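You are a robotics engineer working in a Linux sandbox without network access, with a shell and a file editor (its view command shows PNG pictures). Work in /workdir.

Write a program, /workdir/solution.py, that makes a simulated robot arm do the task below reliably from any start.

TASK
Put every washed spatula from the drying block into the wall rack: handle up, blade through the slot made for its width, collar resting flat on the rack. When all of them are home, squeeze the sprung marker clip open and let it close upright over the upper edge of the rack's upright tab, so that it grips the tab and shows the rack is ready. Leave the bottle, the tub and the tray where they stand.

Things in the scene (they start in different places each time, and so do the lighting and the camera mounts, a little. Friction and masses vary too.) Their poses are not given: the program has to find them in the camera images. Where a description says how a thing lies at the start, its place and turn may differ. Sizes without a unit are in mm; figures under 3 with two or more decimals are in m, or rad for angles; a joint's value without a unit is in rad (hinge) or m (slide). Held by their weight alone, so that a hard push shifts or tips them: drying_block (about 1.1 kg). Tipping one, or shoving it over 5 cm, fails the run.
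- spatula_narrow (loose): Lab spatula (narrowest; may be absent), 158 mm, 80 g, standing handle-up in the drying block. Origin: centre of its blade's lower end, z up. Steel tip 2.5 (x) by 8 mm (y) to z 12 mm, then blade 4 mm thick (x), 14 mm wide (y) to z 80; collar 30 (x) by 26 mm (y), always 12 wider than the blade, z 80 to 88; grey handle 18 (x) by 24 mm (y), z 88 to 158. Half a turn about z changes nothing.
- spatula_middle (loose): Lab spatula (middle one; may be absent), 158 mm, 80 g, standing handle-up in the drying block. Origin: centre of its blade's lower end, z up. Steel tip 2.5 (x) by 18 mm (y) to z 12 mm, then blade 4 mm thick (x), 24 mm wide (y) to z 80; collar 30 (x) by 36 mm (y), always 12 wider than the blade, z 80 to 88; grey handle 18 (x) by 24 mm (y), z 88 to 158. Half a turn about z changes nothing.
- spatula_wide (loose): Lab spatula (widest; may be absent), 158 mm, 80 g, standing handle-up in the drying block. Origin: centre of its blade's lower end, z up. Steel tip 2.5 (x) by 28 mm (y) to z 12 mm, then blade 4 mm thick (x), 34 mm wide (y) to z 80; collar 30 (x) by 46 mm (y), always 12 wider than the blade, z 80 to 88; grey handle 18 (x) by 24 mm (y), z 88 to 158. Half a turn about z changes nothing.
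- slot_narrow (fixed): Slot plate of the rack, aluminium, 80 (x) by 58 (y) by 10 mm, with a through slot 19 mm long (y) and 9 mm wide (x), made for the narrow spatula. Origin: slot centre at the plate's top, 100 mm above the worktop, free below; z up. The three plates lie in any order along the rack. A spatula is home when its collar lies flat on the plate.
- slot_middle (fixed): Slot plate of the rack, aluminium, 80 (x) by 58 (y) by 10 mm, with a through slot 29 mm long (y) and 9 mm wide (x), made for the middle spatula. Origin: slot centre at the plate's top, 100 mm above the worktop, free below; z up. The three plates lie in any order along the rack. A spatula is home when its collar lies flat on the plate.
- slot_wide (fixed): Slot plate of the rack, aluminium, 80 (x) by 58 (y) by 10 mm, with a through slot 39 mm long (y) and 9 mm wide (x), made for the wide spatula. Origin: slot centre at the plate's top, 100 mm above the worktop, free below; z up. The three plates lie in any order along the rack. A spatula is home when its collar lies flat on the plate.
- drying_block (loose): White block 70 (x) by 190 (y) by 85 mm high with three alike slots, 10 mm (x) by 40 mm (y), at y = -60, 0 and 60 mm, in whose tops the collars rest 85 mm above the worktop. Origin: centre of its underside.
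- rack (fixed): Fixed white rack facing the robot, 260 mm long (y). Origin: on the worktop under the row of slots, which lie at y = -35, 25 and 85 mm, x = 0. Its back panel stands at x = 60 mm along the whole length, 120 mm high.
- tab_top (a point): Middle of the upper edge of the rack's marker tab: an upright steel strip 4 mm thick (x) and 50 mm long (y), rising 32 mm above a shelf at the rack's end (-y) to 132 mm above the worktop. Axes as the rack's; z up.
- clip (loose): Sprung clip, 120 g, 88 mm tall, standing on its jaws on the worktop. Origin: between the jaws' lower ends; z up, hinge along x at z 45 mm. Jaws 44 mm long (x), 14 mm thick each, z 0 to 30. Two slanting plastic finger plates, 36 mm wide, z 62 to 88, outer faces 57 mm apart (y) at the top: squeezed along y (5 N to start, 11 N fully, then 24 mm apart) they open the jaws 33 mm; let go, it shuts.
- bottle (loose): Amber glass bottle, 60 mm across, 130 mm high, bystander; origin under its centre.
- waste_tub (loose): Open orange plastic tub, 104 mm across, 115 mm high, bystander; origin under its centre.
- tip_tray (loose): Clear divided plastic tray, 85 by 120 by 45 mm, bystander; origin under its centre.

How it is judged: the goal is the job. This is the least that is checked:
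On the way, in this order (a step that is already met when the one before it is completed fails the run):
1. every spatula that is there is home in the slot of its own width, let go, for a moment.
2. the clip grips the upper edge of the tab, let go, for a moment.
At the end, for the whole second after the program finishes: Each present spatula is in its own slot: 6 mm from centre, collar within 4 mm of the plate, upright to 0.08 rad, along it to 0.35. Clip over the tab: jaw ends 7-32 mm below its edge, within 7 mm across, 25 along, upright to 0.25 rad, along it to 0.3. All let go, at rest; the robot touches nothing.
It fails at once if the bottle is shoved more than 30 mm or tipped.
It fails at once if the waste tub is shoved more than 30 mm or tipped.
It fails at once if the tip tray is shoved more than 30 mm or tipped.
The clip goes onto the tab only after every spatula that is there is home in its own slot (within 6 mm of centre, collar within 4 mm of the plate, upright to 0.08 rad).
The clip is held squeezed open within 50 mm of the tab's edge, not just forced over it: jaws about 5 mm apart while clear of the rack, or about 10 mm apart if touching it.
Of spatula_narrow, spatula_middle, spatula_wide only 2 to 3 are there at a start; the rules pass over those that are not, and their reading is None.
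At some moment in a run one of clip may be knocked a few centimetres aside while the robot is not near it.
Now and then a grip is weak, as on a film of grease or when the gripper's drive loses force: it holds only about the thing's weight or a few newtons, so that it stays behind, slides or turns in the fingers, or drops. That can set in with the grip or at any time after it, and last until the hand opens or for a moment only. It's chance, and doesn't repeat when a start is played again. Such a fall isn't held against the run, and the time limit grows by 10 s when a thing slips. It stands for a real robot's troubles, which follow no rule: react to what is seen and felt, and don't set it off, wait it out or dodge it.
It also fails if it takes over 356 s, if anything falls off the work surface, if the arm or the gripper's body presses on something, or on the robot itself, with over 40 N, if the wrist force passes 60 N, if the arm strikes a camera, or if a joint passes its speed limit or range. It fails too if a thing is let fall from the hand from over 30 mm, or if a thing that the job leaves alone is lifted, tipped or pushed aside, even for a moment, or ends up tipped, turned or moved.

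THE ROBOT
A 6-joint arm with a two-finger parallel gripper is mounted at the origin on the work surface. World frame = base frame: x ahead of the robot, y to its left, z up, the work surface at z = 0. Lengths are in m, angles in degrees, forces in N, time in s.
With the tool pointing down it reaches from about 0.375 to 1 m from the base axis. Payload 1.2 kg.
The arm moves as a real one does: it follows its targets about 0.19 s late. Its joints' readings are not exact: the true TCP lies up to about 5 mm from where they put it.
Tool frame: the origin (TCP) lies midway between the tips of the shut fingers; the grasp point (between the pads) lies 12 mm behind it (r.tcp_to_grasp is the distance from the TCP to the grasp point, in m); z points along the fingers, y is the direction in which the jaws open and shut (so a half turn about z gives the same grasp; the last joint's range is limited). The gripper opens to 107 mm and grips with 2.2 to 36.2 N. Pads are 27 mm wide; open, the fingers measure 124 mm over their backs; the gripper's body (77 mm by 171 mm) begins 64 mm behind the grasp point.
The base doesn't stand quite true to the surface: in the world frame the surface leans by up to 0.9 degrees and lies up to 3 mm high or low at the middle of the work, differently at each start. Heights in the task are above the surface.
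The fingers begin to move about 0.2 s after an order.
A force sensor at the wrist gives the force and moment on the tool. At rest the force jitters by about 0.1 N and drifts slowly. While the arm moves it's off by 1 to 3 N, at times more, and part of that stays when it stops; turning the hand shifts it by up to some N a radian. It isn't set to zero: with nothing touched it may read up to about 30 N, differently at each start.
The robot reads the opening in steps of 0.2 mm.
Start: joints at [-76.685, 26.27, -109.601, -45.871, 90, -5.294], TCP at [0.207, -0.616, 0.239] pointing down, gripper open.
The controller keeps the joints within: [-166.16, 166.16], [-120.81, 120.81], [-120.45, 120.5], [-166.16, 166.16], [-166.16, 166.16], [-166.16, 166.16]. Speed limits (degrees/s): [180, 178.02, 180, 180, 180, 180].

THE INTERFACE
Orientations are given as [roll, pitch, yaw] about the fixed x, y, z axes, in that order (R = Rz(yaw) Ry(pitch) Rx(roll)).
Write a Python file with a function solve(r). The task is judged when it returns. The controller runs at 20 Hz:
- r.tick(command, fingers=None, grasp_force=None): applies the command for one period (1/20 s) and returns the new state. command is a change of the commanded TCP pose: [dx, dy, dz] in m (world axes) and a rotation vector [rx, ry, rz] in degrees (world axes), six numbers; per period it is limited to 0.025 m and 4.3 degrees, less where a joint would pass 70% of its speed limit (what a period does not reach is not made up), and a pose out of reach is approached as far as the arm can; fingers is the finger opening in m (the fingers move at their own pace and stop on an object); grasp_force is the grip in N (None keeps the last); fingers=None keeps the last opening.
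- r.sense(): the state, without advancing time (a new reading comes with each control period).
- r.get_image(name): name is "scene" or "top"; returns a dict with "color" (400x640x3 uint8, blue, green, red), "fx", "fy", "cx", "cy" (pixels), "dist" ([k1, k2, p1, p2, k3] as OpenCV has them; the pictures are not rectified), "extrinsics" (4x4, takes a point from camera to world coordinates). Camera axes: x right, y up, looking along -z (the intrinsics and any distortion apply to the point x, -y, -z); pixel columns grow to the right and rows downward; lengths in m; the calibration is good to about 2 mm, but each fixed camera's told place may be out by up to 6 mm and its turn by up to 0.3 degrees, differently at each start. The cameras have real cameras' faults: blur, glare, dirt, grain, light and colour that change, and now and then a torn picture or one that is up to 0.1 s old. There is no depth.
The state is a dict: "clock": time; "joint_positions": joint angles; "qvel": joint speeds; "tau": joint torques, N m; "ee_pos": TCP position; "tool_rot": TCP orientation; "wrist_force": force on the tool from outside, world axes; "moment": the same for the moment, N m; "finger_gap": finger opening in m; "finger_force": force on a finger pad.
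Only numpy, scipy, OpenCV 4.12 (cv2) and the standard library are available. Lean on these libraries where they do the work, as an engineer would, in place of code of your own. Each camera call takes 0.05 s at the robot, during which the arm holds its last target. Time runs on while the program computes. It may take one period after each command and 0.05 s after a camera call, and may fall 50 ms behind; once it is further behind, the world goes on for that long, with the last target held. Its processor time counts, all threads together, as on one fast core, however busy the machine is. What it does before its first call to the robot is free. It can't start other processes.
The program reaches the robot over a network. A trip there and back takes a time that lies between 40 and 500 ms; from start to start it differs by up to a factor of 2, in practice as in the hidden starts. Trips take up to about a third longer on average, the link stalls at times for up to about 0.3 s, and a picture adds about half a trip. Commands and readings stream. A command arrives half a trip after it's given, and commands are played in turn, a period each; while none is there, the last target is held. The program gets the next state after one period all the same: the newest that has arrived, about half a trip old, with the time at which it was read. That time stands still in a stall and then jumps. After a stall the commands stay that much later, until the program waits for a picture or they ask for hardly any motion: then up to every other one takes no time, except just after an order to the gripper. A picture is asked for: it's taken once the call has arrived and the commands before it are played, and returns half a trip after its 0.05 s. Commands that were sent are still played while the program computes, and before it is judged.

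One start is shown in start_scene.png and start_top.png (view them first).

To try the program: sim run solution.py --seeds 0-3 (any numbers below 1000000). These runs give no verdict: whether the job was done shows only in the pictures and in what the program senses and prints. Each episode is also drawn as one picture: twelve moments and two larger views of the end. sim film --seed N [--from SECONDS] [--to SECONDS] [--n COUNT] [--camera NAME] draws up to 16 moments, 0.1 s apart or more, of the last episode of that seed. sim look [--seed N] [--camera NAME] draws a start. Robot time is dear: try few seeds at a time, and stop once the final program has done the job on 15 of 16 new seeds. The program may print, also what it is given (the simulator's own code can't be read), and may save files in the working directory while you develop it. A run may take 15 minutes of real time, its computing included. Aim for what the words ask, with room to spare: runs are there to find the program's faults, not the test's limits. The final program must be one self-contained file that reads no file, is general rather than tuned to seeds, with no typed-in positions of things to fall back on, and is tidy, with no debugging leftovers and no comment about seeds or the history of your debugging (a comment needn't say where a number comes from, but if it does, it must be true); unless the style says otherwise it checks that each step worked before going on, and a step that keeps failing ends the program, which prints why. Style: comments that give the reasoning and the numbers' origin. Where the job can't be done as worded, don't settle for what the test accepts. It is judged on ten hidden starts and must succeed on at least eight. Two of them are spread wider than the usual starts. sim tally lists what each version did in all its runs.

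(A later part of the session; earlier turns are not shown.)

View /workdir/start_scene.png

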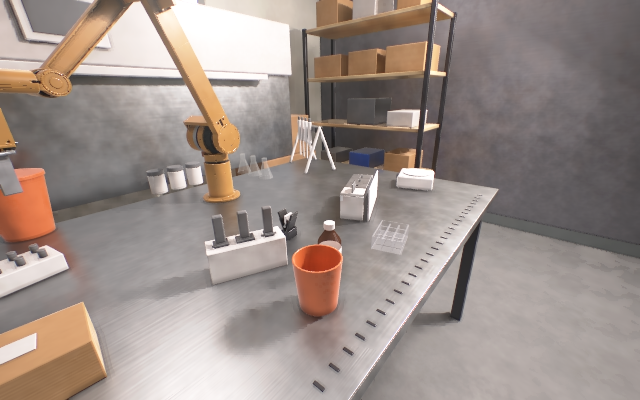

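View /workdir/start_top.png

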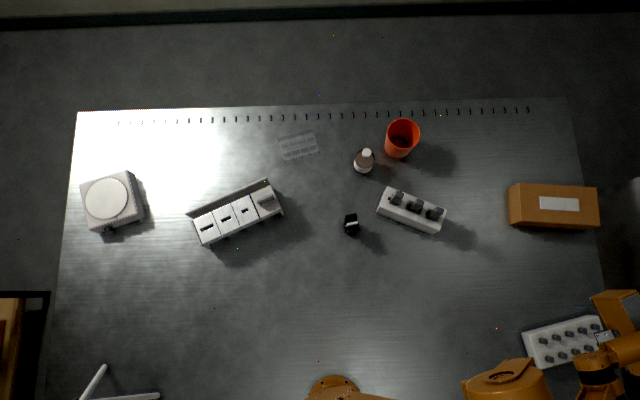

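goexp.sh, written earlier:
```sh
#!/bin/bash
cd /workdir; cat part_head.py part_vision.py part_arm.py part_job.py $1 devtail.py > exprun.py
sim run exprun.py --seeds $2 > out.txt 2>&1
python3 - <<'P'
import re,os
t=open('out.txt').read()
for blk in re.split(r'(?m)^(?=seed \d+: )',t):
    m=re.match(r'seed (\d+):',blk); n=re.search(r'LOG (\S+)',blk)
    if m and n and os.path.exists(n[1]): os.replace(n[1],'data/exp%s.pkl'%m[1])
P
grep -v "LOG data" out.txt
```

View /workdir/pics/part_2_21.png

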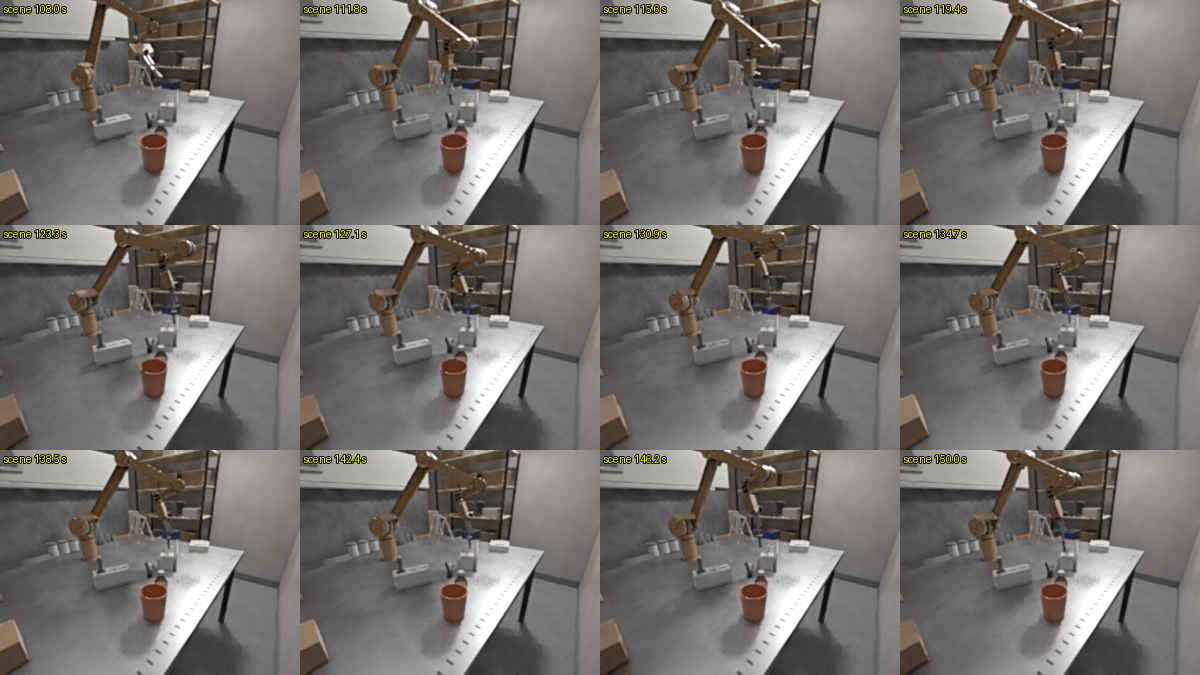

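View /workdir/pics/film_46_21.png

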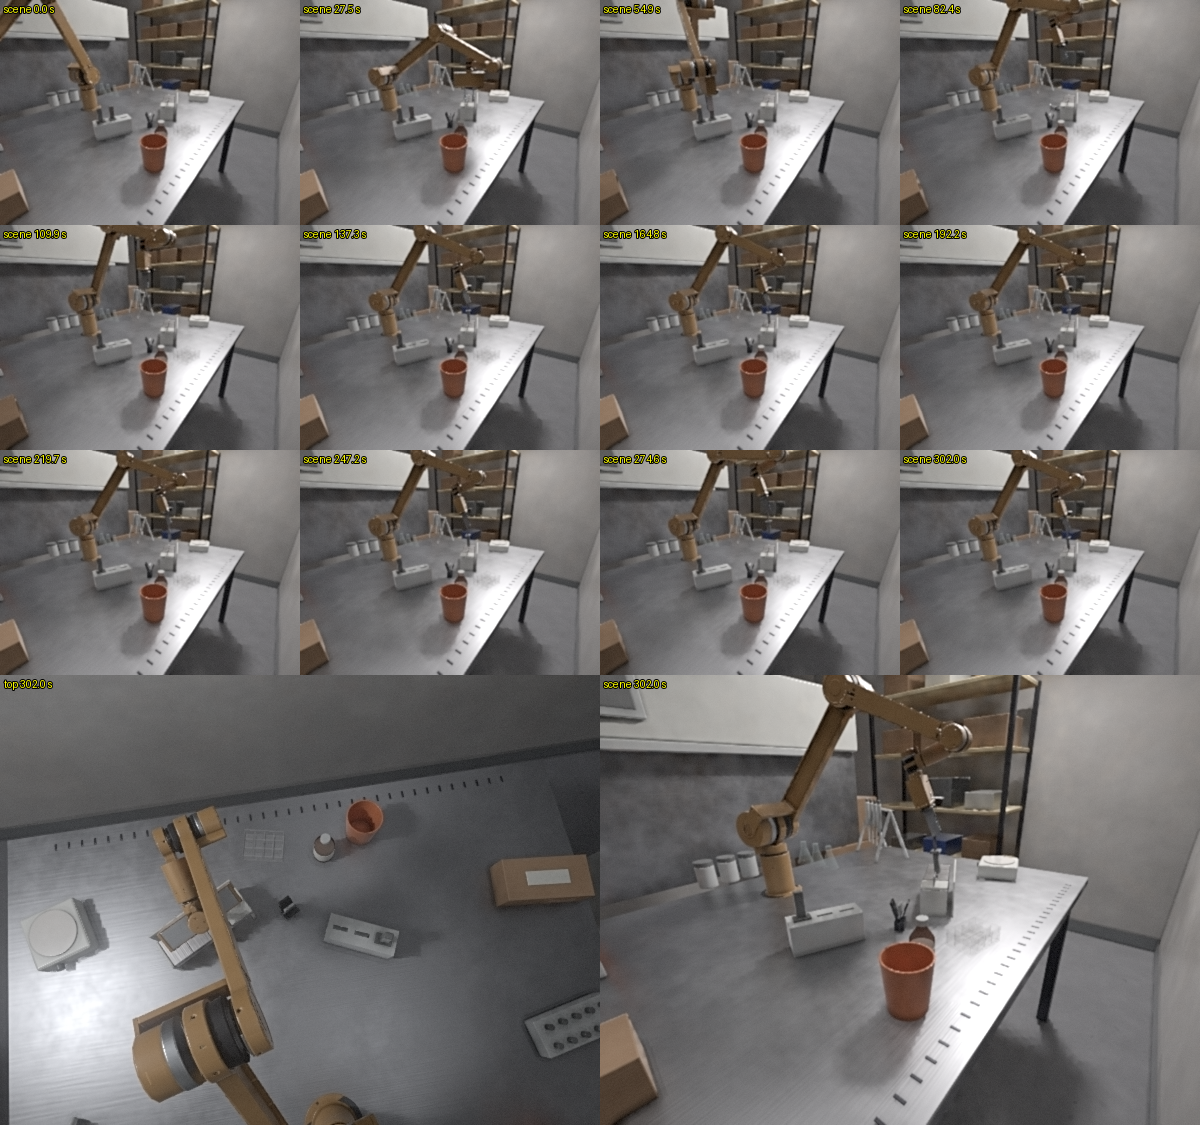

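```bash
cd /workdir && python3 - <<'P'
import cv2,pickle,numpy as np
im=cv2.imread('pics/film_46_21.png')
a=cv2.resize(im[790:930,880:1000],None,fx=6,fy=6,interpolation=cv2.INTER_CUBIC)
st,ims=pickle.load(open('data/exp21.pkl','rb'))
print([(round(t,1),n) for t,n,_ in ims])
top=np.mean([i['color'] for t,n,i in ims if n=='top' and t>80],axis=0).astype(np.uint8)
b=cv2.resize(top[200:340,140:300],None,fx=6,fy=6,interpolation=cv2.INTER_CUBIC)
cv2.imwrite('v0.png',np.hstack([a,b]))
P
cat tl.py; ls data
```

View /workdir/v0.png

```text
[(6.3, 'scene'), (6.3, 'scene'), (6.3, 'scene'), (6.3, 'scene'), (6.3, 'scene'), (6.3, 'scene'), (8.1, 'top'), (8.1, 'top'), (8.1, 'top'), (8.1, 'top'), (8.1, 'top'), (8.1, 'top'), (8.1, 'top'), (8.1, 'top'), (8.1, 'top'), (8.1, 'top'), (86.2, 'top'), (86.2, 'top'), (86.2, 'top'), (86.2, 'top'), (86.2, 'top')]
import pickle,time
exec(open('part_head.py').read()+open('part_vision.py').read()+open('part_arm.py').read()+open('part_job.py').read())
cv2.setNumThreads(1); np.set_printoptions(suppress=True,linewidth=200)
def draw(v,rest,pose):
    u,w=v.project(np.array([*pose[:2],.02])).round().astype(int); im=cv2.resize(v.colour[w-40:w+40,u-40:u+40],None,fx=3,fy=3,interpolation=2); im=(255*(im.clip(0)/im.max())**.7).astype(np.uint8)
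    for m,c in rest.model(pose,v.eye):
        p=(v.project(c)-[u-40,w-40]+.5)*3-.5; cv2.polylines(im,[cv2.convexHull(p.astype(np.int32))],True,(0,255,0))
    return im
if __name__=='__main__':
  R=[]
  for i in range(13,17):
    L,I=pickle.load(open('data/exp%d.pkl'%i,'rb')); T=[x[2] for x in I if x[1]=='top']; S=[x[2] for x in I if x[1]=='scene']
    V=[View(T[:10])]+[View(T[k:k+5]) for k in range(10,len(T),5)]
    rk,_=find_rack(V[0]); bk,sh,c=find_block(V[0],View(S[:5]),rk); al=outside(rk,50,135)&outside(bk,45,105); row=[]; f=list(min(c,key=c.get))
    t=time.process_time(); r,p=find_clip(V[1],block_model(bk,sh,f,V[0].eye),al); print(i,'clip',r.dip,time.process_time()-t); row.append(draw(V[1],r,p))
    for k,kind in enumerate(list(f)):
        f[k]=None; x=find_dropped(V[k+2],V[k+1],kind,block_model(bk,sh,f,V[0].eye),al&outside(p,45,45)); row.append(draw(V[k+2],*x) if x else row[0]*0)
    R.append(np.hstack(row))
  cv2.imwrite('v0.png',np.vstack(R))
  for i in range(5,13):
    L,I=pickle.load(open('data/run%d.pkl'%i,'rb')); T=[x[2] for x in I if x[1]=='top']; S=[x[2] for x in I if x[1]=='scene']
    j=Job.__new__(Job); v=View(T[:10]); j.rack_seen,o=find_rack(v); bk,sh,f=find_block(v,View(S[:5]),j.rack_seen); j.guesses={(a,b):f[a]+o[b] for a in f for b in o}
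    F,O=j.belief(); j.homes={k:O.index(x) for k,x in enumerate(F) if x}
    print(i,j.clip_is_on(View(T[10:15])),j.clip_is_on(View(T[15:20])),find_clip(View(T[15:20]),block_model(bk,sh,(),v.eye),outside(j.rack_seen,50,135)&outside(bk,45,105)))
exp13.pkl
exp14.pkl
exp15.pkl
exp16.pkl
exp19.pkl
exp20.pkl
exp21.pkl
run0.pkl
run1.pkl
run10.pkl
run11.pkl
run12.pkl
run2.pkl
run3.pkl
run4.pkl
run5.pkl
run6.pkl
run7.pkl
run8.pkl
run9.pkl
runx.pkl
s0.pkl
s1.pkl
s10.pkl
s11.pkl
s12.pkl
s13.pkl
s14.pkl
s15.pkl
s16.pkl
s17.pkl
s18.pkl
s19.pkl
s2.pkl
s20.pkl
s21.pkl
s3.pkl
s4.pkl
s5.pkl
s6.pkl
s7.pkl
s8.pkl
s9.pkl
```

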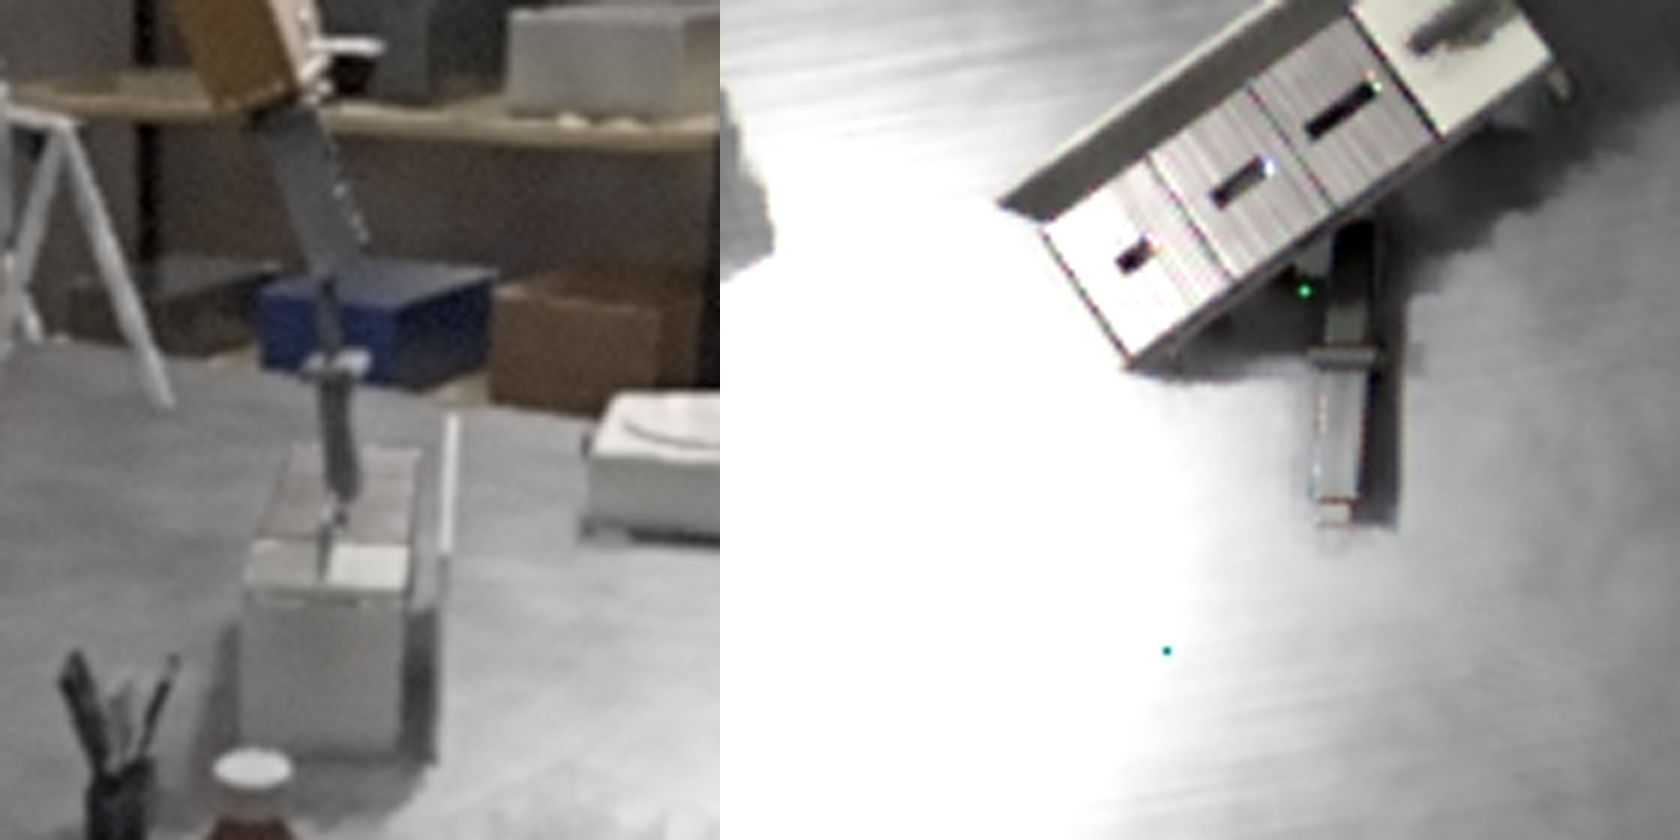

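```bash
cd /workdir && python3 - <<'P'
s=open('part_vision.py').read()
s=s.replace('''def best_rest(top, rests, starts, size, slant):
    """The rest and pose that explain the picture best, and the share of it they explain.

    The shadow of a lying thing shows more than the thing itself, so it is modelled too.
    """
    def model(rest, pose):
        return with_shadow(rest.model(pose, top.eye), slant)
''','''def best_rest(top, rests, starts, size, slant, around=()):
    """The rest and pose that explain the picture best, and the share of it they explain.

    The shadow of a lying thing shows more than the thing itself, so it is modelled too.
    around are the parts of taller things that may hide some of it.
    """
    def model(rest, pose):
        return with_shadow([*rest.model(pose, top.eye), *around], slant)
''')
s=s.replace("return rest, pose, 1 - cost / matcher.cost([])","return rest, pose, 1 - cost / matcher.cost(with_shadow(list(around), slant))")
s=s.replace("def find_dropped(top, before, kind, block_parts, allowed):","def find_dropped(top, before, kind, block_parts, rack_parts, allowed):")
s=s.replace("best_rest(top, spatula_rests(kind), starts, 160, slant)","best_rest(top, spatula_rests(kind), starts, 160, slant, block_parts + rack_parts)")
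open('part_vision.py','w').write(s)
P
cat > tl.py <<'P'
import pickle,time
exec(open('part_head.py').read()+open('part_vision.py').read()+open('part_arm.py').read()+open('part_job.py').read())
cv2.setNumThreads(1); np.set_printoptions(suppress=True,linewidth=200)
def draw(v,rest,pose):
    u,w=v.project(np.array([*pose[:2],.02])).round().astype(int); c=cv2.copyMakeBorder(v.colour,50,50,50,50,0); im=cv2.resize(c[w:w+100,u:u+100],None,fx=3,fy=3,interpolation=2); im=(255*(im.clip(0)/im.max())**.7).astype(np.uint8)
    im2=im.copy()
    for m,c in rest.model(pose,v.eye):
        p=(v.project(c)-[u-50,w-50]+.5)*3-.5; cv2.polylines(im2,[cv2.convexHull(p.astype(np.int32))],True,(0,255,0) if m!='grey' else (0,0,255))
    return cv2.addWeighted(im,.6,im2,.4,0)
def one(i):
    L,I=pickle.load(open('data/exp%d.pkl'%i,'rb')); T=[x[2] for x in I if x[1]=='top']; S=[x[2] for x in I if x[1]=='scene']
    V=[View(T[:10])]+[View(T[k:k+5]) for k in range(10,len(T),5)]
    rk,bk=search_rack_and_block(V[0]); rk,o,_=fit_rack(V[0],rk); o=min(o,key=o.get)
    bk,sh,c=fit_block(V[0],View(S[:5]),bk); al=outside(rk,50,135)&outside(bk,45,105); row=[]; f=list(min(c,key=c.get)); e=V[0].eye
    r,p=find_clip(V[1],block_model(bk,sh,f,e),al)
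    if i<17: jobs=[(k,V[k+2],V[k+1]) for k in range(3) if f[k]]
    else: jobs=[({19:2,20:0,21:1}[i],V[1],V[0])]
    for k,a,b in jobs:
        kind=f[k]; f[k]=None; t=time.process_time(); x=find_dropped(a,b,kind,block_model(bk,sh,f,e),rack_model(rk,o,e),al&outside(p,45,45)); print(i,kind,round(time.process_time()-t,1)); row.append(draw(a,*x) if x else np.zeros((300,300,3),np.uint8))
    return row
if __name__=='__main__':
    from multiprocessing import Pool
    R=sum(Pool(4).map(one,[13,14,15,16,19,20,21]),[]); R+=[R[0]*0]*(-len(R)%5)
    cv2.imwrite('v0.png',np.vstack([np.hstack(R[k:k+5]) for k in range(0,len(R),5)]))
P
OMP_NUM_THREADS=1 OPENBLAS_NUM_THREADS=1 python3 tl.py | grep -v "clip"
```

View /workdir/v0.png

```text
DBG dropped [0.449 0.021 3.165] False 0.23147801269417734 [-0.65 -1.  ]
13 narrow 4.2
DBG dropped [0.542 0.023 0.084] False 0.13893986155613192 [-0.65 -1.  ]
13 middle 3.6
DBG dropped [0.43  0.132 2.501] False 0.49282578766085006 [-0.65 -1.  ]
13 wide 3.4
DBG dropped [0.539 0.039 2.553] False 0.20294114969248067 [-0.65 -0.85]
15 middle 3.3
DBG dropped [0.597 0.155 1.75 ] True 0.14496164395983857 [-0.65 -0.85]
15 narrow 3.4
DBG dropped [0.533 0.035 2.296] True 0.10935744347364484 [-0.65 -0.85]
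15 wide 2.6
DBG dropped [0.382 0.076 2.937] False 0.3197978716862444 [ 0.25 -0.1 ]
19 middle 2.8
DBG dropped [0.568 0.02  0.989] False 0.26480898485551807 [-0.75 -0.9 ]
16 narrow 3.4
DBG dropped [ 0.633 -0.06   0.457] True 0.17018707633220886 [-0.75 -0.9 ]
16 wide 3.5
DBG dropped [0.612 0.148 0.006] False 0.2402830005595995 [-0.7  -0.85]
16 middle 3.6
DBG dropped [0.417 0.257 2.93 ] True 0.3086716438504059 [-0.05 -1.1 ]
21 middle 3.9
DBG dropped [ 0.684 -0.063  1.272] False 0.3614950624788421 [-0.55 -1.15]
14 wide 3.1
DBG dropped [0.607 0.212 0.874] False 0.057220759077772465 [-0.55 -1.15]
14 narrow 3.9
DBG dropped [0.612 0.108 1.171] False 0.18962044734954542 [-0.55 -1.15]
14 middle 2.4
DBG dropped [ 0.256 -0.395  4.297] False 0.21072238858224202 [ 0.1  -0.15]
20 wide 3.0
```

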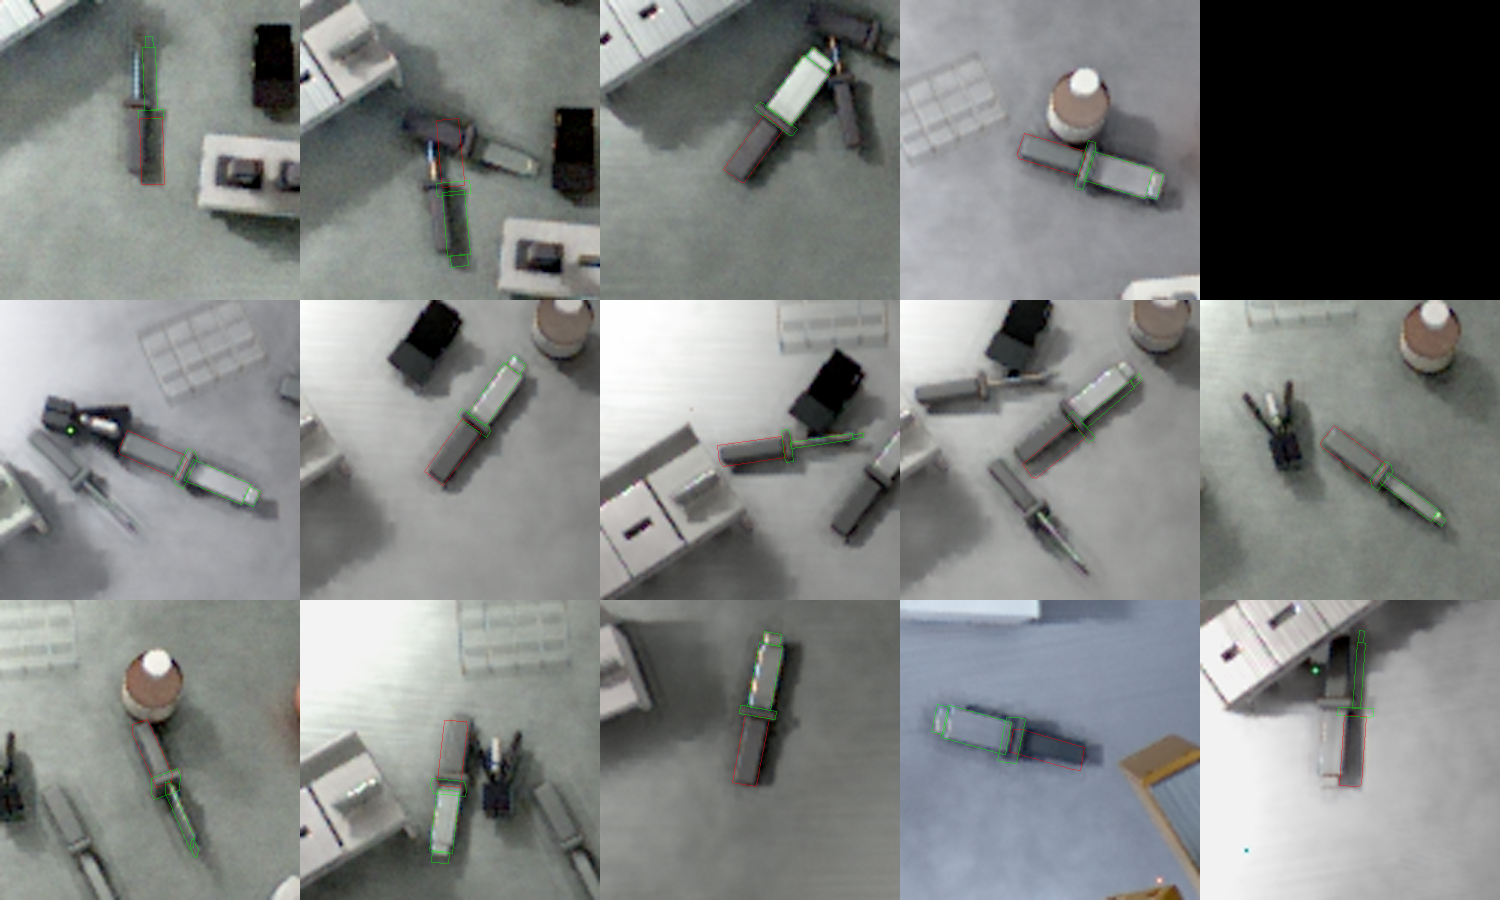

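```bash
cd /workdir && cat > t2.py <<'P'
from tl import *
import tl
def br(top, rests, starts, size, slant, around=()):
    def model(rest, pose): return with_shadow([*rest.model(pose, top.eye), *around], slant)
    matcher = Matcher(top, [part for start in starts for part in rests[-1].model(start, top.eye)])
    fits=[]
    for rest in rests:
        for n,start in enumerate(sorted(starts, key=lambda pose: matcher.cost(model(rest, pose)))[:40]):
            pose, cost = matcher.fit(lambda p: model(rest, p), start, pose_steps(size), rounds=12)
            fits.append((cost, rest, pose,n))
    fits.sort(key=lambda f:f[0])
    if size==160:
      seen=[]
      for c,r,p,n in fits:
        if any(r is r2 and np.linalg.norm((p-p2)*[1,1,.02])<.004 for r2,p2 in seen): continue
        seen.append((r,p)); 
        if len(seen)<6: print('   ',round(c),r.sideways,p.round(3),n)
    c,r,p,n=fits[0]
    return r,p,1-c/matcher.cost(with_shadow(list(around), slant))
tl.best_rest=br
R=tl.one(21)+tl.one(13)
cv2.imwrite('v0.png',np.hstack(R))
P
OMP_NUM_THREADS=1 OPENBLAS_NUM_THREADS=1 python3 t2.py
```

```text
DBG clip [ 0.591  0.032 -1.077] 33.265724 0.6967357674500847
    352 True [0.417 0.257 2.93 ] 2
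    369 True [0.423 0.256 2.939] 4
    395 False [0.417 0.256 2.982] 13
    398 False [ 0.507  0.252 -0.046] 2
    412 True [0.409 0.258 3.014] 16
DBG dropped [0.417 0.257 2.93 ] True 0.3086716438504059 [-0.05 -1.1 ]
21 middle 14.6
DBG clip [ 0.548 -0.106 -1.526] 22.911104 0.4215877334949928
DBG lying clip 5156 0.20258992093386408
    437 False [0.449 0.021 3.165] 0
    458 True [0.449 0.02  3.154] 21
    479 False [0.457 0.021 3.189] 7
    488 False [0.435 0.021 3.196] 34
    490 True [0.445 0.02  3.241] 26
DBG dropped [0.449 0.021 3.165] False 0.23147801269417734 [-0.65 -1.  ]
13 narrow 14.0
    517 False [0.542 0.023 0.084] 1
    518 True [0.445 0.013 3.383] 9
    523 False [0.548 0.024 0.092] 0
    525 True [0.45  0.014 3.355] 5
    527 False [0.464 0.017 3.21 ] 9
DBG dropped [0.542 0.023 0.084] False 0.13893986155613192 [-0.65 -1.  ]
13 middle 12.2
    444 False [0.43  0.132 2.501] 4
    666 False [0.441 0.127 2.468] 22
    729 False [0.421 0.14  2.481] 17
    750 True [0.439 0.141 2.466] 29
    752 False [0.42  0.146 2.442] 18
DBG dropped [0.43  0.132 2.501] False 0.49282578766085006 [-0.65 -1.  ]
13 wide 14.1
```

```bash
cd /workdir && python3 - <<'P'
s=open('part_vision.py').read()
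s=s.replace('''slant, around=()):''','''slant):''').replace('''    around are the parts of taller things that may hide some of it.
''','').replace("[*rest.model(pose, top.eye), *around]","rest.model(pose, top.eye)").replace("matcher.cost(with_shadow(list(around), slant))","matcher.cost([])")
s=s.replace("block_parts, rack_parts, allowed):","block_parts, allowed):").replace(", slant, block_parts + rack_parts)",", slant)")
open('part_vision.py','w').write(s)
s=open('part_job.py').read()
s=s.replace('''        options = []
        for lean, spin in np.radians([(30, 180), (15, 180), (0, 180), (45, 0), (60, 0)]):
            pos, rot, depth = self.lying_grasp(station, station.at(0, 0, rest.height), lean, spin, self.grasp_depth)
            options.append((self.room(pos, rot), pos, rot, depth, (np.pi / 2 + rest.dip - lean) * np.cos(spin)))
''','''        point, options = station.at(0, 0, rest.height), []
        # Where the last joint's range forbids a square grasp, the jaws turn the spatula a little.
        for askew in np.radians([0, -10, 10, -20, 20]):
            for lean, spin in np.radians([(30, 180), (15, 180), (0, 180), (45, 0), (60, 0)]):
                pos, rot, depth = self.lying_grasp(station, point, lean, spin, self.grasp_depth, askew)
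                options.append((self.room(pos, rot), pos, rot, depth, (np.pi / 2 + rest.dip - lean) * np.cos(spin)))
''')
s=s.replace("def lying_grasp(self, station, point, lean, spin, depth):","def lying_grasp(self, station, point, lean, spin, depth, askew=0.0):").replace("rot = hand(station.yaw + np.pi, lean, spin)","rot = hand(station.yaw + np.pi + askew, lean, spin)")
s=s.replace("arm.fingers(thickness + 0.03, wait=False)\n        # Low","arm.fingers(thickness + 0.04, wait=False)\n        # Low")
open('part_job.py','w').write(s)
P
cat exp_drop.py exp_clip.py; sim tally | tail -30
```

```text

def _run(self):
    arm=self.arm
    arm.fold_wrist(); self.survey(); self.measure_rack()
    rng=np.random.default_rng(int(self.rack_seen[0]*1e5))
    def drop(hang):
        pos=self.rack.at(0,0,.26); rot=hand(self.rack.yaw,LEAN)
        for p in corridor(arm.pos,arm.rot,CLEAR_Z+hang,self.outward): arm.move(p)
        q0=inverse(arm.pos,arm.rot); q1=inverse(corridor(pos,rot,CLEAR_Z+hang,self.rack.axis(0))[1],rot); arm.held=None
        E=ease(1.6); k=int(len(E)*rng.uniform(.05,.5))
        for i,u in enumerate(E): arm.step(*forward(q0+u*(q1-q0)),**({'fingers':.07 if hang<.1 else .03} if i==k else {}))
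        self.outward=None; self.park(); arm.look('top',5); arm.look('scene',3)
    clip=find_clip(self.top,None)[0]; clip[2]=nearest_half_turn(clip[2],0)
    self.take_clip(self.on_worktop(clip,.07)); drop(.04)
    for i,k in enumerate(self.belief()[0]):
        if k: self.take_from_block(i); drop(.158)
Job.run=_run

def _run(self):
    arm=self.arm
    arm.fold_wrist(); self.top=top=arm.look('top',4); arm.trip=.18
    pose,q,s=find_clip(top,None); self.camera_error=np.array([-.0065,-.0084])+np.array([-.0015,.0045]); clip=self.from_camera(pose,.07,.002)
    def rep(n,pic=True):
        f=arm.tare()-zero; print(n,round(arm.reading('finger_gap')*1e3,1),round(arm.reading('finger_force'),1),f.round(1),(arm.reading('moment',10)-m0).round(3))
        if pic: arm.look('scene',3)
    show=np.array([.56,-.36,.2]); sy=-.41
    for trial in range(3):
        arm.fingers(.08,wait=False); self.arrive(clip.at(0,0,.115),hand(clip.yaw),clip.axis(0)); self.lower(clip.at(0,0,[.054,.066,.054][trial]),'clip')
        for k in range(3):
            zero=arm.tare(); m0=arm.reading('moment',6); rec=[]
            for g in np.r_[np.arange(72,55,-1),[55]*12]:
                arm.step(fingers=g*MM,grasp_force=2.2); rec.append((arm.reading('finger_gap')*1e3,(arm.reading('moment')-m0)@clip.axis(0),arm.reading('finger_force')))
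            rec=np.array(rec)
            if trial==0: print(rec[7:].round(2).T)
            i=np.flatnonzero(abs(rec[:,1])>.025); off=np.sign(rec[i[0],1])*(rec[i[0],0]-57)/2 if len(i) else 0
            print('off',off); arm.fingers(.072)
            arm.move(arm.pos+clip.axis(1)*off*MM)
            if abs(off)<.7: break
        if trial==2: arm.move(arm.pos+clip.axis(1)*.003)
        p=arm.pos.copy()
        for g in np.arange(66,46,-1.5): arm.step(fingers=g*MM,grasp_force=25)
        rep('half',0); arm.move(arm.pos+UP*.008); arm.fingers(0,25); rep('full',0); arm.fingers(0,36); rep('36',0);arm.fingers(0,14); rep('14',0);arm.fingers(0,25)
        arm.move(p+UP*.15); rep('up',0); self.back=None
        arm.travel(show+UP*.04,hand(sy,.15)); rep('show')
        arm.travel(p+UP*.15,hand(clip.yaw)); arm.move(p+UP*.015); print(arm.feel(p-UP*.005,.008,1.5,arm.tare())-p)
        for g in np.arange(.026,.07,.002): arm.fingers(g,wait=False)
        rep('released',0); arm.move(p+UP*.15)
Job.run=_run
version 1, probe.py: 2 runs, on seeds 0-1; peak wrist force 0 N, highest fall 0 mm, largest shift of a thing to be left alone 0 mm
version 2, probe.py: 20 runs, on seeds 2-21; peak wrist force 0 N, highest fall 0 mm, largest shift of a thing to be left alone 0 mm
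version 3, e1.py: 1 runs, on seeds 0; peak wrist force 1 N, highest fall 0 mm, largest shift of a thing to be left alone 0 mm
version 4, e2.py: 1 runs, on seeds 0; peak wrist force 11 N, highest fall 0 mm, largest shift of a thing to be left alone 1 mm
version 5, devrun.py: 1 runs, on seeds 0; peak wrist force 25 N, highest fall 76 mm, largest shift of a thing to be left alone 3 mm
version 6, exprun.py: 1 runs, on seeds 0; peak wrist force 21 N, highest fall 1 mm, largest shift of a thing to be left alone 0 mm
version 7, exprun.py: 1 runs, on seeds 0; peak wrist force 16 N, highest fall 2 mm, largest shift of a thing to be left alone 0 mm
version 8, devrun.py: 4 runs, on seeds 1-4; peak wrist force 39 N, highest fall 0 mm, largest shift of a thing to be left alone 1 mm
version 9, devrun.py: 8 runs, on seeds 5-12; peak wrist force 24 N, highest fall 0 mm, largest shift of a thing to be left alone 0 mm
version 10, exprun.py: 4 runs, on seeds 13-16; peak wrist force 23 N, highest fall 224 mm, largest shift of a thing to be left alone 14 mm
version 11, exprun.py: 3 runs, on seeds 19-21; peak wrist force 33 N, highest fall 219 mm, largest shift of a thing to be left alone 4 mm
The program as it stands hasn't run.
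```

```bash
cd /workdir && cat > exp_lie.py <<'P'

Job.missing=lambda self: []
_take=Job.take_clip
def take(self,clip):
    seat=_take(self,clip)
    if getattr(self,'staged',0): return seat
    self.staged=1; arm=self.arm; hang=.04
    rng=np.random.default_rng(int(self.rack_seen[0]*1e5))
    pos=self.rack.at(0,0,.26); rot=hand(self.rack.yaw,LEAN)
    for p in corridor(arm.pos,arm.rot,CLEAR_Z+hang,self.outward): arm.move(p)
    q0=inverse(arm.pos,arm.rot); q1=inverse(corridor(pos,rot,CLEAR_Z+hang,self.rack.axis(0))[1],rot); arm.held=None
    E=ease(1.6); k=int(len(E)*rng.uniform(.15,.35))
    for i,u in enumerate(E): arm.step(*forward(q0+u*(q1-q0)),**({'fingers':.07} if i==k else {}))
    self.outward=None
    raise Trouble('STAGED')
Job.take_clip=take
P
./goexp.sh exp_lie.py 13-16 | cut -c1-200
```

```text
seed 13: ran (83.42 s, 6.79 s of it while the program computed)
  peaks (forces smoothed over 0.04 s; joint_speed as a share of its limit): {'wrist_N': 24.86, 'joint_speed': 0.4}
  printed:
    DBG rack share 0.66
    DBG clip [ 0.591 -0.15  -0.849] 30.16074 0.7470112150035759
     15.4 s  the block holds ('narrow', 'middle', 'wide'), the plates are ('wide', 'narrow', 'middle')
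    DBG 0.25 [0.579 0.211 0.578] [ 0.418 -0.125 -0.105] 20.0 [79.16044693]
    DBG pinch 4 [-8.1  0. ]
    DBG pinch 4 [ 0.1 -0. ]
    DBG pinch 50 [-0.   1.3]
     46.7 s  the rack is [-7.4 -3.2  0.7] mm from where it was seen
    DBG stock [False, False, False] [True, True, True]
    DBG clip [ 0.591 -0.15  -0.849] 30.202782 0.7338356697872228
    DBG pinch 56 [0.  0.9]
    DBG clip gap 0.023711999999999997 24.969575107097626
     71.1 s  STAGED; looking again
    DBG stock [False, False, False] [True, True, True]
    DBG clip on -0.8 1.9 -0.042 1.27
    DBG clip [ 0.735 -0.042 -1.453] 20.488888 0.12370031331537701
    DBG lying clip 5000 0.16728598365366498
    DBG clip room 0 True
    Stopped: the clip lies where the hand cannot stand it up
seed 14: ran (152.73 s, 6.79 s of it while the program computed)
  peaks (forces smoothed over 0.04 s; joint_speed as a share of its limit): {'wrist_N': 18.83, 'joint_speed': 0.46}
  printed:
    DBG rack share 0.67
    DBG clip [ 0.563 -0.091  1.144] 32.54383 0.6457436857763064
     13.4 s  the block holds ('wide', 'narrow', 'middle'), the plates are ('narrow', 'middle', 'wide')
    DBG 0.17 [0.483 0.35  0.622] [ 0.508 -0.241  0.118] 20.0 [74.1073895]
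    DBG pinch 4 [-4.8  0. ]
    DBG pinch 50 [ 0.  -4.6]
     41.1 s  the rack is [-1.2 -6.6 -2.8] mm from where it was seen
    DBG stock [False, False, False] [True, True, True]
    DBG clip [ 0.564 -0.092  1.143] 31.959358 0.6373215296755353
    DBG pinch 56 [-0.   0.8]
    DBG clip gap 0.023711999999999997 24.999436140060425
     65.0 s  STAGED; looking again
    DBG stock [False, False, False] [True, True, True]
    DBG clip on -0.9 2.6 0.029 1.49
    DBG clip [0.621 0.062 0.732] 22.30112 0.12636624988545464
    DBG lying clip 5248 0.2962949938716313
    DBG clip room 0.005 True
     71.0 s  standing the clip up
    DBG pinch 44 [-0.   1.2]
    DBG lying gap 0.043966 [-0.04  1.25 -0.97  2.66 -1.77  0.85] [ 0.06  1.31 -1.22  2.33 -0.43  1.73]
    DBG stock [False, False, False] [True, True, True]
    DBG clip [ 0.563 -0.088 -0.001] 27.068523 0.6398792211730955
    DBG pinch 56 [-0.   1.3]
    DBG clip gap 0.023711999999999997 24.99953716993332
    DBG clip met -2.361168459823676 0.0
    DBG walls [ 5.7 -6.4]
    DBG stock [False, False, False] [True, True, True]
    DBG clip on 0.9 1.5 0.005 0.57
    151.2 s  done: the spatulas are home and the clip is on the tab
seed 15: ran (81.68 s, 7.11 s of it while the program computed)
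  peaks (forces smoothed over 0.04 s; joint_speed as a share of its limit): {'wrist_N': 20.76, 'joint_speed': 0.41}
  printed:
    DBG rack share 0.63
    DBG clip [ 0.508 -0.165  0.965] 34.281757 0.7156933916461337
     16.1 s  the block holds ('middle', 'narrow', 'wide'), the plates are ('middle', 'narrow', 'wide')
    DBG 0.31 [0.474 0.281 0.622] [ 0.626 -0.239 -0.813] 20.0 [61.82144227]
    DBG pinch 4 [-5.4  0. ]
    DBG pinch 50 [-0.  -1.2]
     44.3 s  the rack is [-3.7 -4.1  0.1] mm from where it was seen
    DBG stock [False, False, False] [True, True, True]
    DBG clip [ 0.506 -0.165  0.962] 34.64014 0.7197764297606684
    DBG pinch 56 [-0.  -0.3]
    DBG clip gap 0.023958999999999998 24.852293729782104
     68.9 s  STAGED; looking again
    DBG stock [False, False, False] [True, True, True]
    DBG clip on -2.9 2.2 -0.013 1.22
    DBG clip [0.66  0.065 0.959] 24.29241 0.1147400669585148
    DBG lying clip 5552 0.3155223393356693
    DBG clip room -0.0028257727438814155 True
    Stopped: the clip lies where the hand cannot stand it up
seed 16: stopped at 100.36 s: the arm or the gripper's body pressed on something with over 40 N (arm forearm on spatula_middle_c1) (100.36 s, 7.04 s of it while the program computed)
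  peaks (forces smoothed over 0.04 s; joint_speed as a share of its limit): {'wrist_N': 17.33, 'joint_speed': 0.41}
  printed:
    DBG rack share 0.68
    DBG clip [ 0.452  0.069 -1.207] 32.031525 0.7052863130633396
     15.1 s  the block holds ('narrow', 'wide', 'middle'), the plates are ('narrow', 'middle', 'wide')
    DBG 0.24 [0.473 0.31  0.637] [ 0.423 -0.275 -0.501] 20.0 [68.99336533]
    DBG pinch 4 [ 1.8 -0. ]
    DBG pinch 50 [-0.  4.]
     42.4 s  the rack is [-1.   4.3  1. ] mm from where it was seen
    DBG stock [False, False, False] [True, True, True]
    DBG clip [ 0.452  0.069 -1.206] 32.308342 0.7084788211913743
    DBG pinch 56 [0.  0.8]
    DBG clip gap 0.023711999999999997 24.842355094915547
     66.6 s  STAGED; looking again
    DBG stock [False, False, False] [True, True, True]
    DBG clip on -1.4 1.7 -0.03 1.34
    DBG clip [ 0.536  0.065 -0.808] 22.543736 0.23124680014296772
    DBG lying clip 4472 0.44059375643449106
    DBG clip room 0.005 True
     73.0 s  standing the clip up
    DBG pinch 44 [0. 0.]
    DBG lying gap 0.043966 [ 0.08  1.16 -1.22  2.54 -1.42 -0.62] [-0.43  1.06 -1.93  1.53 -2.71 -1.35]
seed 13 drawn, picture: /workdir/pics/film_50_13.png
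seed 14 drawn, picture: /workdir/pics/film_50_14.png
seed 15 drawn, picture: /workdir/pics/film_50_15.png
seed 16 drawn, picture: /workdir/pics/film_50_16.png
4 run
```

View /workdir/pics/film_50_16.png

View /workdir/pics/film_50_14.png

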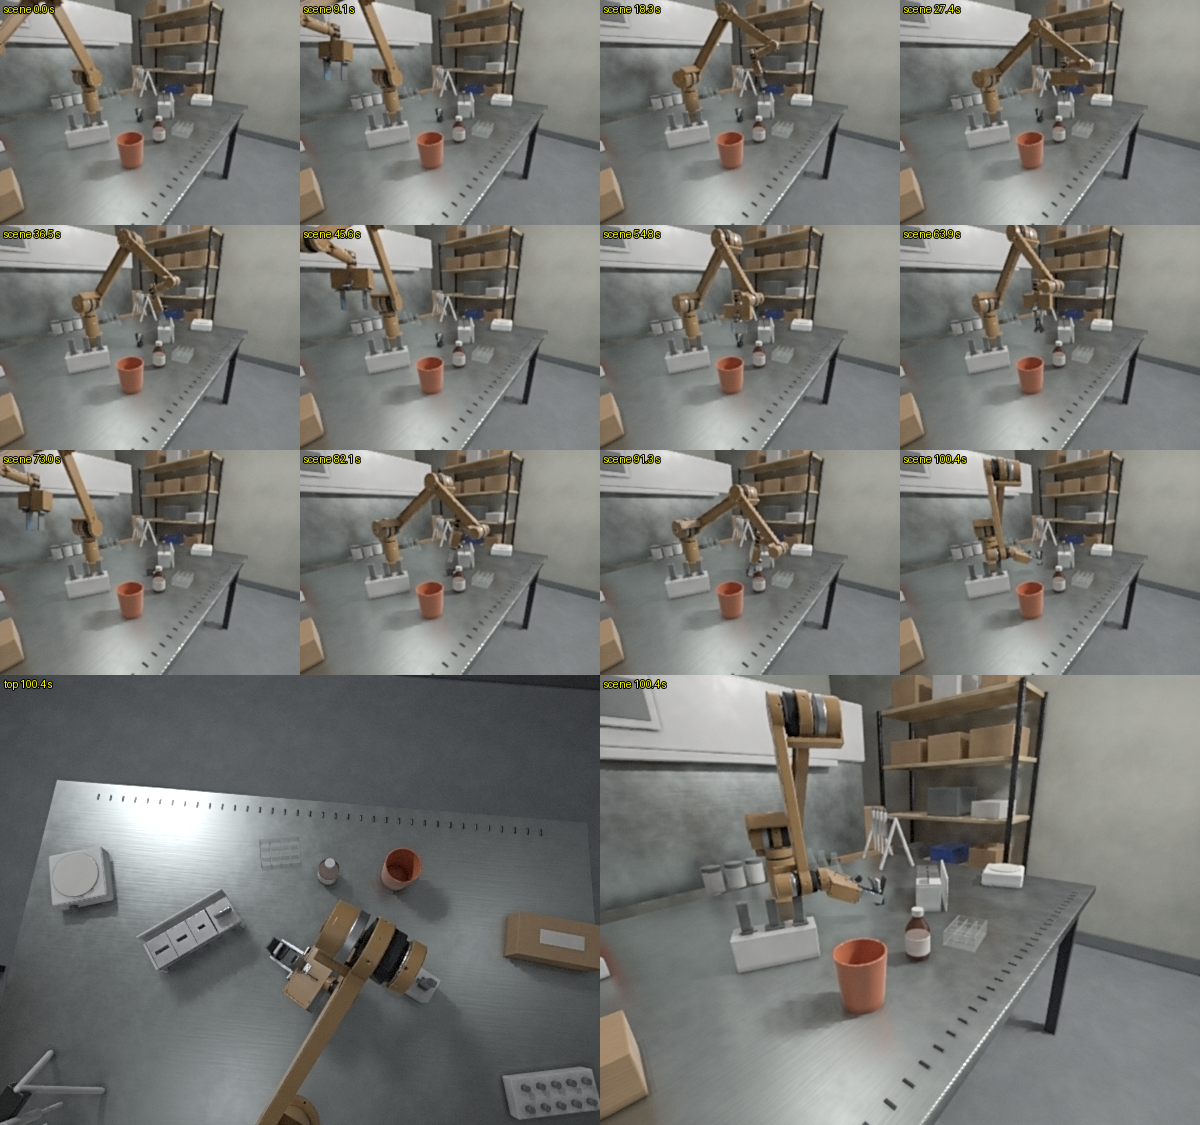

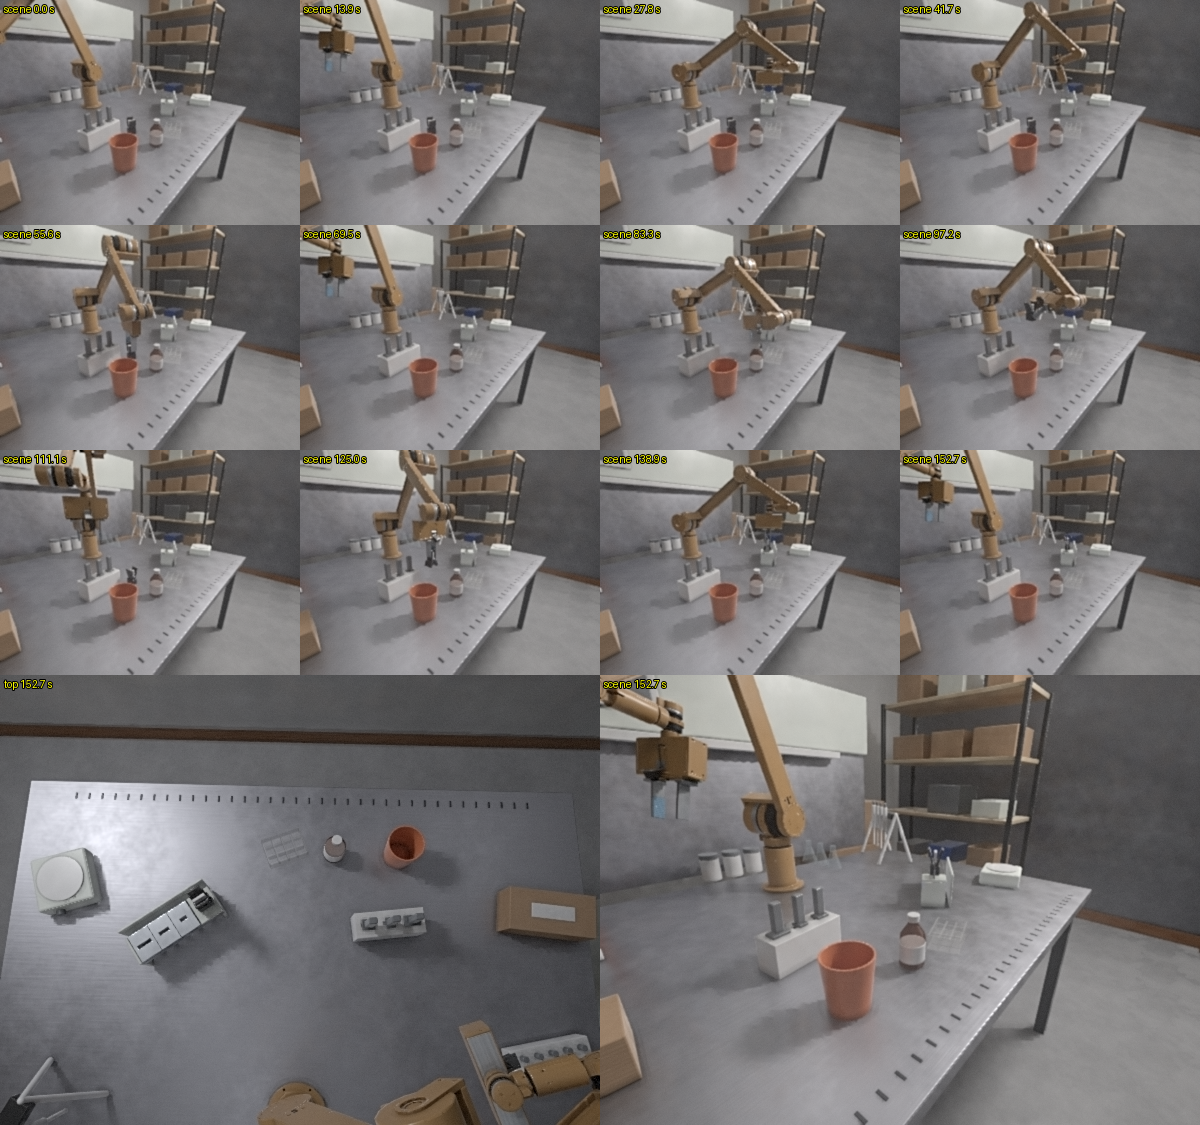

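```bash
cd /workdir && python3 - <<'P'
s=open('part_job.py').read()
s=s.replace('''        if inverse(pos, rot) is None or inverse(pos + UP * 0.04, rot) is None:
            return -np.inf
        wrist = pos - rot.apply(UP) * TOOL_LENGTH + away(pos) * LINKS[2] - UP * 0.06
        points = np.vstack([pos + rot.apply(HAND_OUTLINE), wrist])
''','''        q = inverse(pos, rot)
        if q is None or inverse(pos + UP * 0.04, rot) is None:
            return -np.inf
        pitch = q[1] - q[2] + q[3]
        joint_4 = WRIST_OUTLINE - LINKS[2] * np.array([np.sin(pitch), 0, np.cos(pitch)])
        wrist = pos - rot.apply(UP) * TOOL_LENGTH + turn("z", q[0]).apply(joint_4)
        points = np.vstack([pos + rot.apply(HAND_OUTLINE), wrist])
''').replace('"""How far the hand keeps from everything at this pose (20 mm is as good as more)."""','"""How far hand and wrist keep from everything at this pose (20 mm is as good as more)."""')
open('part_job.py','w').write(s)
s=open('part_head.py').read()
s=s.replace('''ACROSS = -np''','''# The underside of the housings round joint 4 (outwards, left, up), as the pictures show them.
WRIST_OUTLINE = np.array([*itertools.product((-45, 45), (-100, -30, 40), (-55,))]) * MM
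ACROSS = -np''')
open('part_head.py','w').write(s)
P
grep -E "^seed [0-9]+: |DBG clip \[|clip at|DBG.*clip" all_out.txt | cut -c1-110 | head -90; grep -c . all_out.txt
```

```text
seed 0: ran (271.17 s, 1.47 s of it while the program computed)
seed 1: ran (278.93 s, 1.37 s of it while the program computed)
seed 2: ran (259.7 s, 1.4 s of it while the program computed)
seed 3: ran (201.72 s, 1.33 s of it while the program computed)
seed 4: ran (201.82 s, 1.21 s of it while the program computed)
seed 5: ran (240.56 s, 1.43 s of it while the program computed)
    DBG clip [ 0.5037 -0.1021 -0.9491] 0.8733283664424191 28.425861
    DBG clip pinch 0.3
    DBG clip gap 0.023711999999999997 24.99536633491516
    DBG clip met -0.528216641212581 0.0
    DBG clip walls 12.2 -0.2
    DBG clip on [-1.28604284  0.05879363] 0.021859893837037347 168.3879612731148 278.1683741593585
seed 6: ran (231.03 s, 1.57 s of it while the program computed)
    DBG clip [0.5249 0.0283 0.2675] 0.8947145945262375 31.423412
    DBG clip pinch 1.2
    DBG clip gap 0.023711999999999997 24.932648241519928
    DBG clip met 0.6695771446351972 0.03490658503988659
    DBG clip walls 12.3 1.1
    DBG clip on [-0.9667335 -4.3337244] 0.0341342705759522 148.558468144932 286.990332785895
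seed 7: ran (189.96 s, 1.4 s of it while the program computed)
    DBG clip [ 0.5673 -0.1159 -0.1954] 0.8847004629906244 29.827976
    DBG clip pinch 0.0
    DBG clip gap 0.023958999999999998 24.854785138741136
    DBG clip met -0.014048698348728683 0.0
    DBG clip walls 12.5 0.7
    DBG clip on [-0.97807458 -2.0825796 ] 0.03440957708910841 112.64424905309126 231.70395239024748
seed 8: ran (178.06 s, 1.36 s of it while the program computed)
    DBG clip [ 0.4744 -0.0121 -1.0292] 0.9100882586547326 34.499817
    DBG clip pinch 0.6
    DBG clip gap 0.023711999999999997 24.91926670074463
    DBG clip met 0.7232117045901654 0.0
    DBG clip walls 12.5 -1.3
    DBG clip on [-1.13745851 -1.87257781] 0.005632205088407449 122.82769632012973 261.91068555504233
seed 9: ran (229.52 s, 1.58 s of it while the program computed)
    DBG clip [ 0.4889 -0.0016 -0.1773] 0.7678406532627869 27.028885
    DBG clip pinch 0.0
    DBG clip gap 0.023711999999999997 24.80368047952652
    DBG clip met 0.7104131041281714 0.017453292519943295
    DBG clip walls 12.5 -0.5
    DBG clip on [-1.27416721  1.02531704] 0.003924146039555598 181.47587172444693 282.97117191663625
seed 10: ran (181.78 s, 1.55 s of it while the program computed)
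    DBG clip [0.5309 0.0242 1.1391] 0.9284560841333146 32.777107
    DBG clip pinch 0.0
    DBG clip gap 0.023958999999999998 24.822502618337055
    DBG clip met 0.5410247952340741 0.08726646259971647
    DBG clip walls 12.8 3.0
    DBG clip on [-2.02749472 -1.15221045] 0.007884903579545632 161.92743106705223 258.57928449588593
seed 11: ran (269.67 s, 2.58 s of it while the program computed)
    DBG clip [ 0.5041 -0.0919 -0.8344] 0.870886145453766 30.547543
    DBG clip pinch 0.1
    DBG clip gap 0.023711999999999997 24.980532824993134
    DBG clip met 2.800739845009337 0.08726646259971647
    DBG clip walls 13.2 0.9
    DBG clip on [-2.45761326 -1.21877395] 0.02092311887139009 196.51160052508547 269.2108020030866
    DBG clip on [-2.35136966 -1.1631369 ] 0.02630585499863458 197.15597878490684 267.3325245836664
    DBG clip [ 0.7522 -0.2634 -0.1148] 0.8568582061326235 16.751564
    DBG clip on [-2.46893001 -1.26534372] 0.029543705382919283 206.23002502419382 279.0012548244952
    DBG clip [ 0.7524 -0.2637 -0.142 ] 0.8597571791373648 16.965183
    DBG clip on [-2.46934801 -1.24152384] 0.019366335247512856 193.9894308976022 266.09922612392154
    DBG clip [ 0.752  -0.2636 -0.1755] 0.8532934916199149 17.211899
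    DBG clip on [-2.44740094 -1.32454952] 0.0372798088103552 205.05671602081387 275.55720629777903
    DBG clip [ 0.7521 -0.2631 -0.1103] 0.8587435363914533 17.007643
    DBG clip on [-2.467304   -1.24189171] 0.02357771285154553 197.78105400426776 269.3980293334336
    DBG clip [ 0.7517 -0.2633 -0.152 ] 0.856310821395414 17.157104
seed 12: ran (192.05 s, 1.61 s of it while the program computed)
    DBG clip [ 0.497   0.0213 -1.4045] 0.8383182376506326 32.92788
    DBG clip pinch 2.1
    DBG clip pinch -0.2
    DBG clip gap 0.023711999999999997 24.991811513900757
    DBG clip met 2.0657737657100714 0.0
    DBG clip walls 12.0 -0.4
    DBG clip on [-1.97800519  0.95072473] 0.0031480747077967663 192.31119008427532 297.0036141709762
449
```

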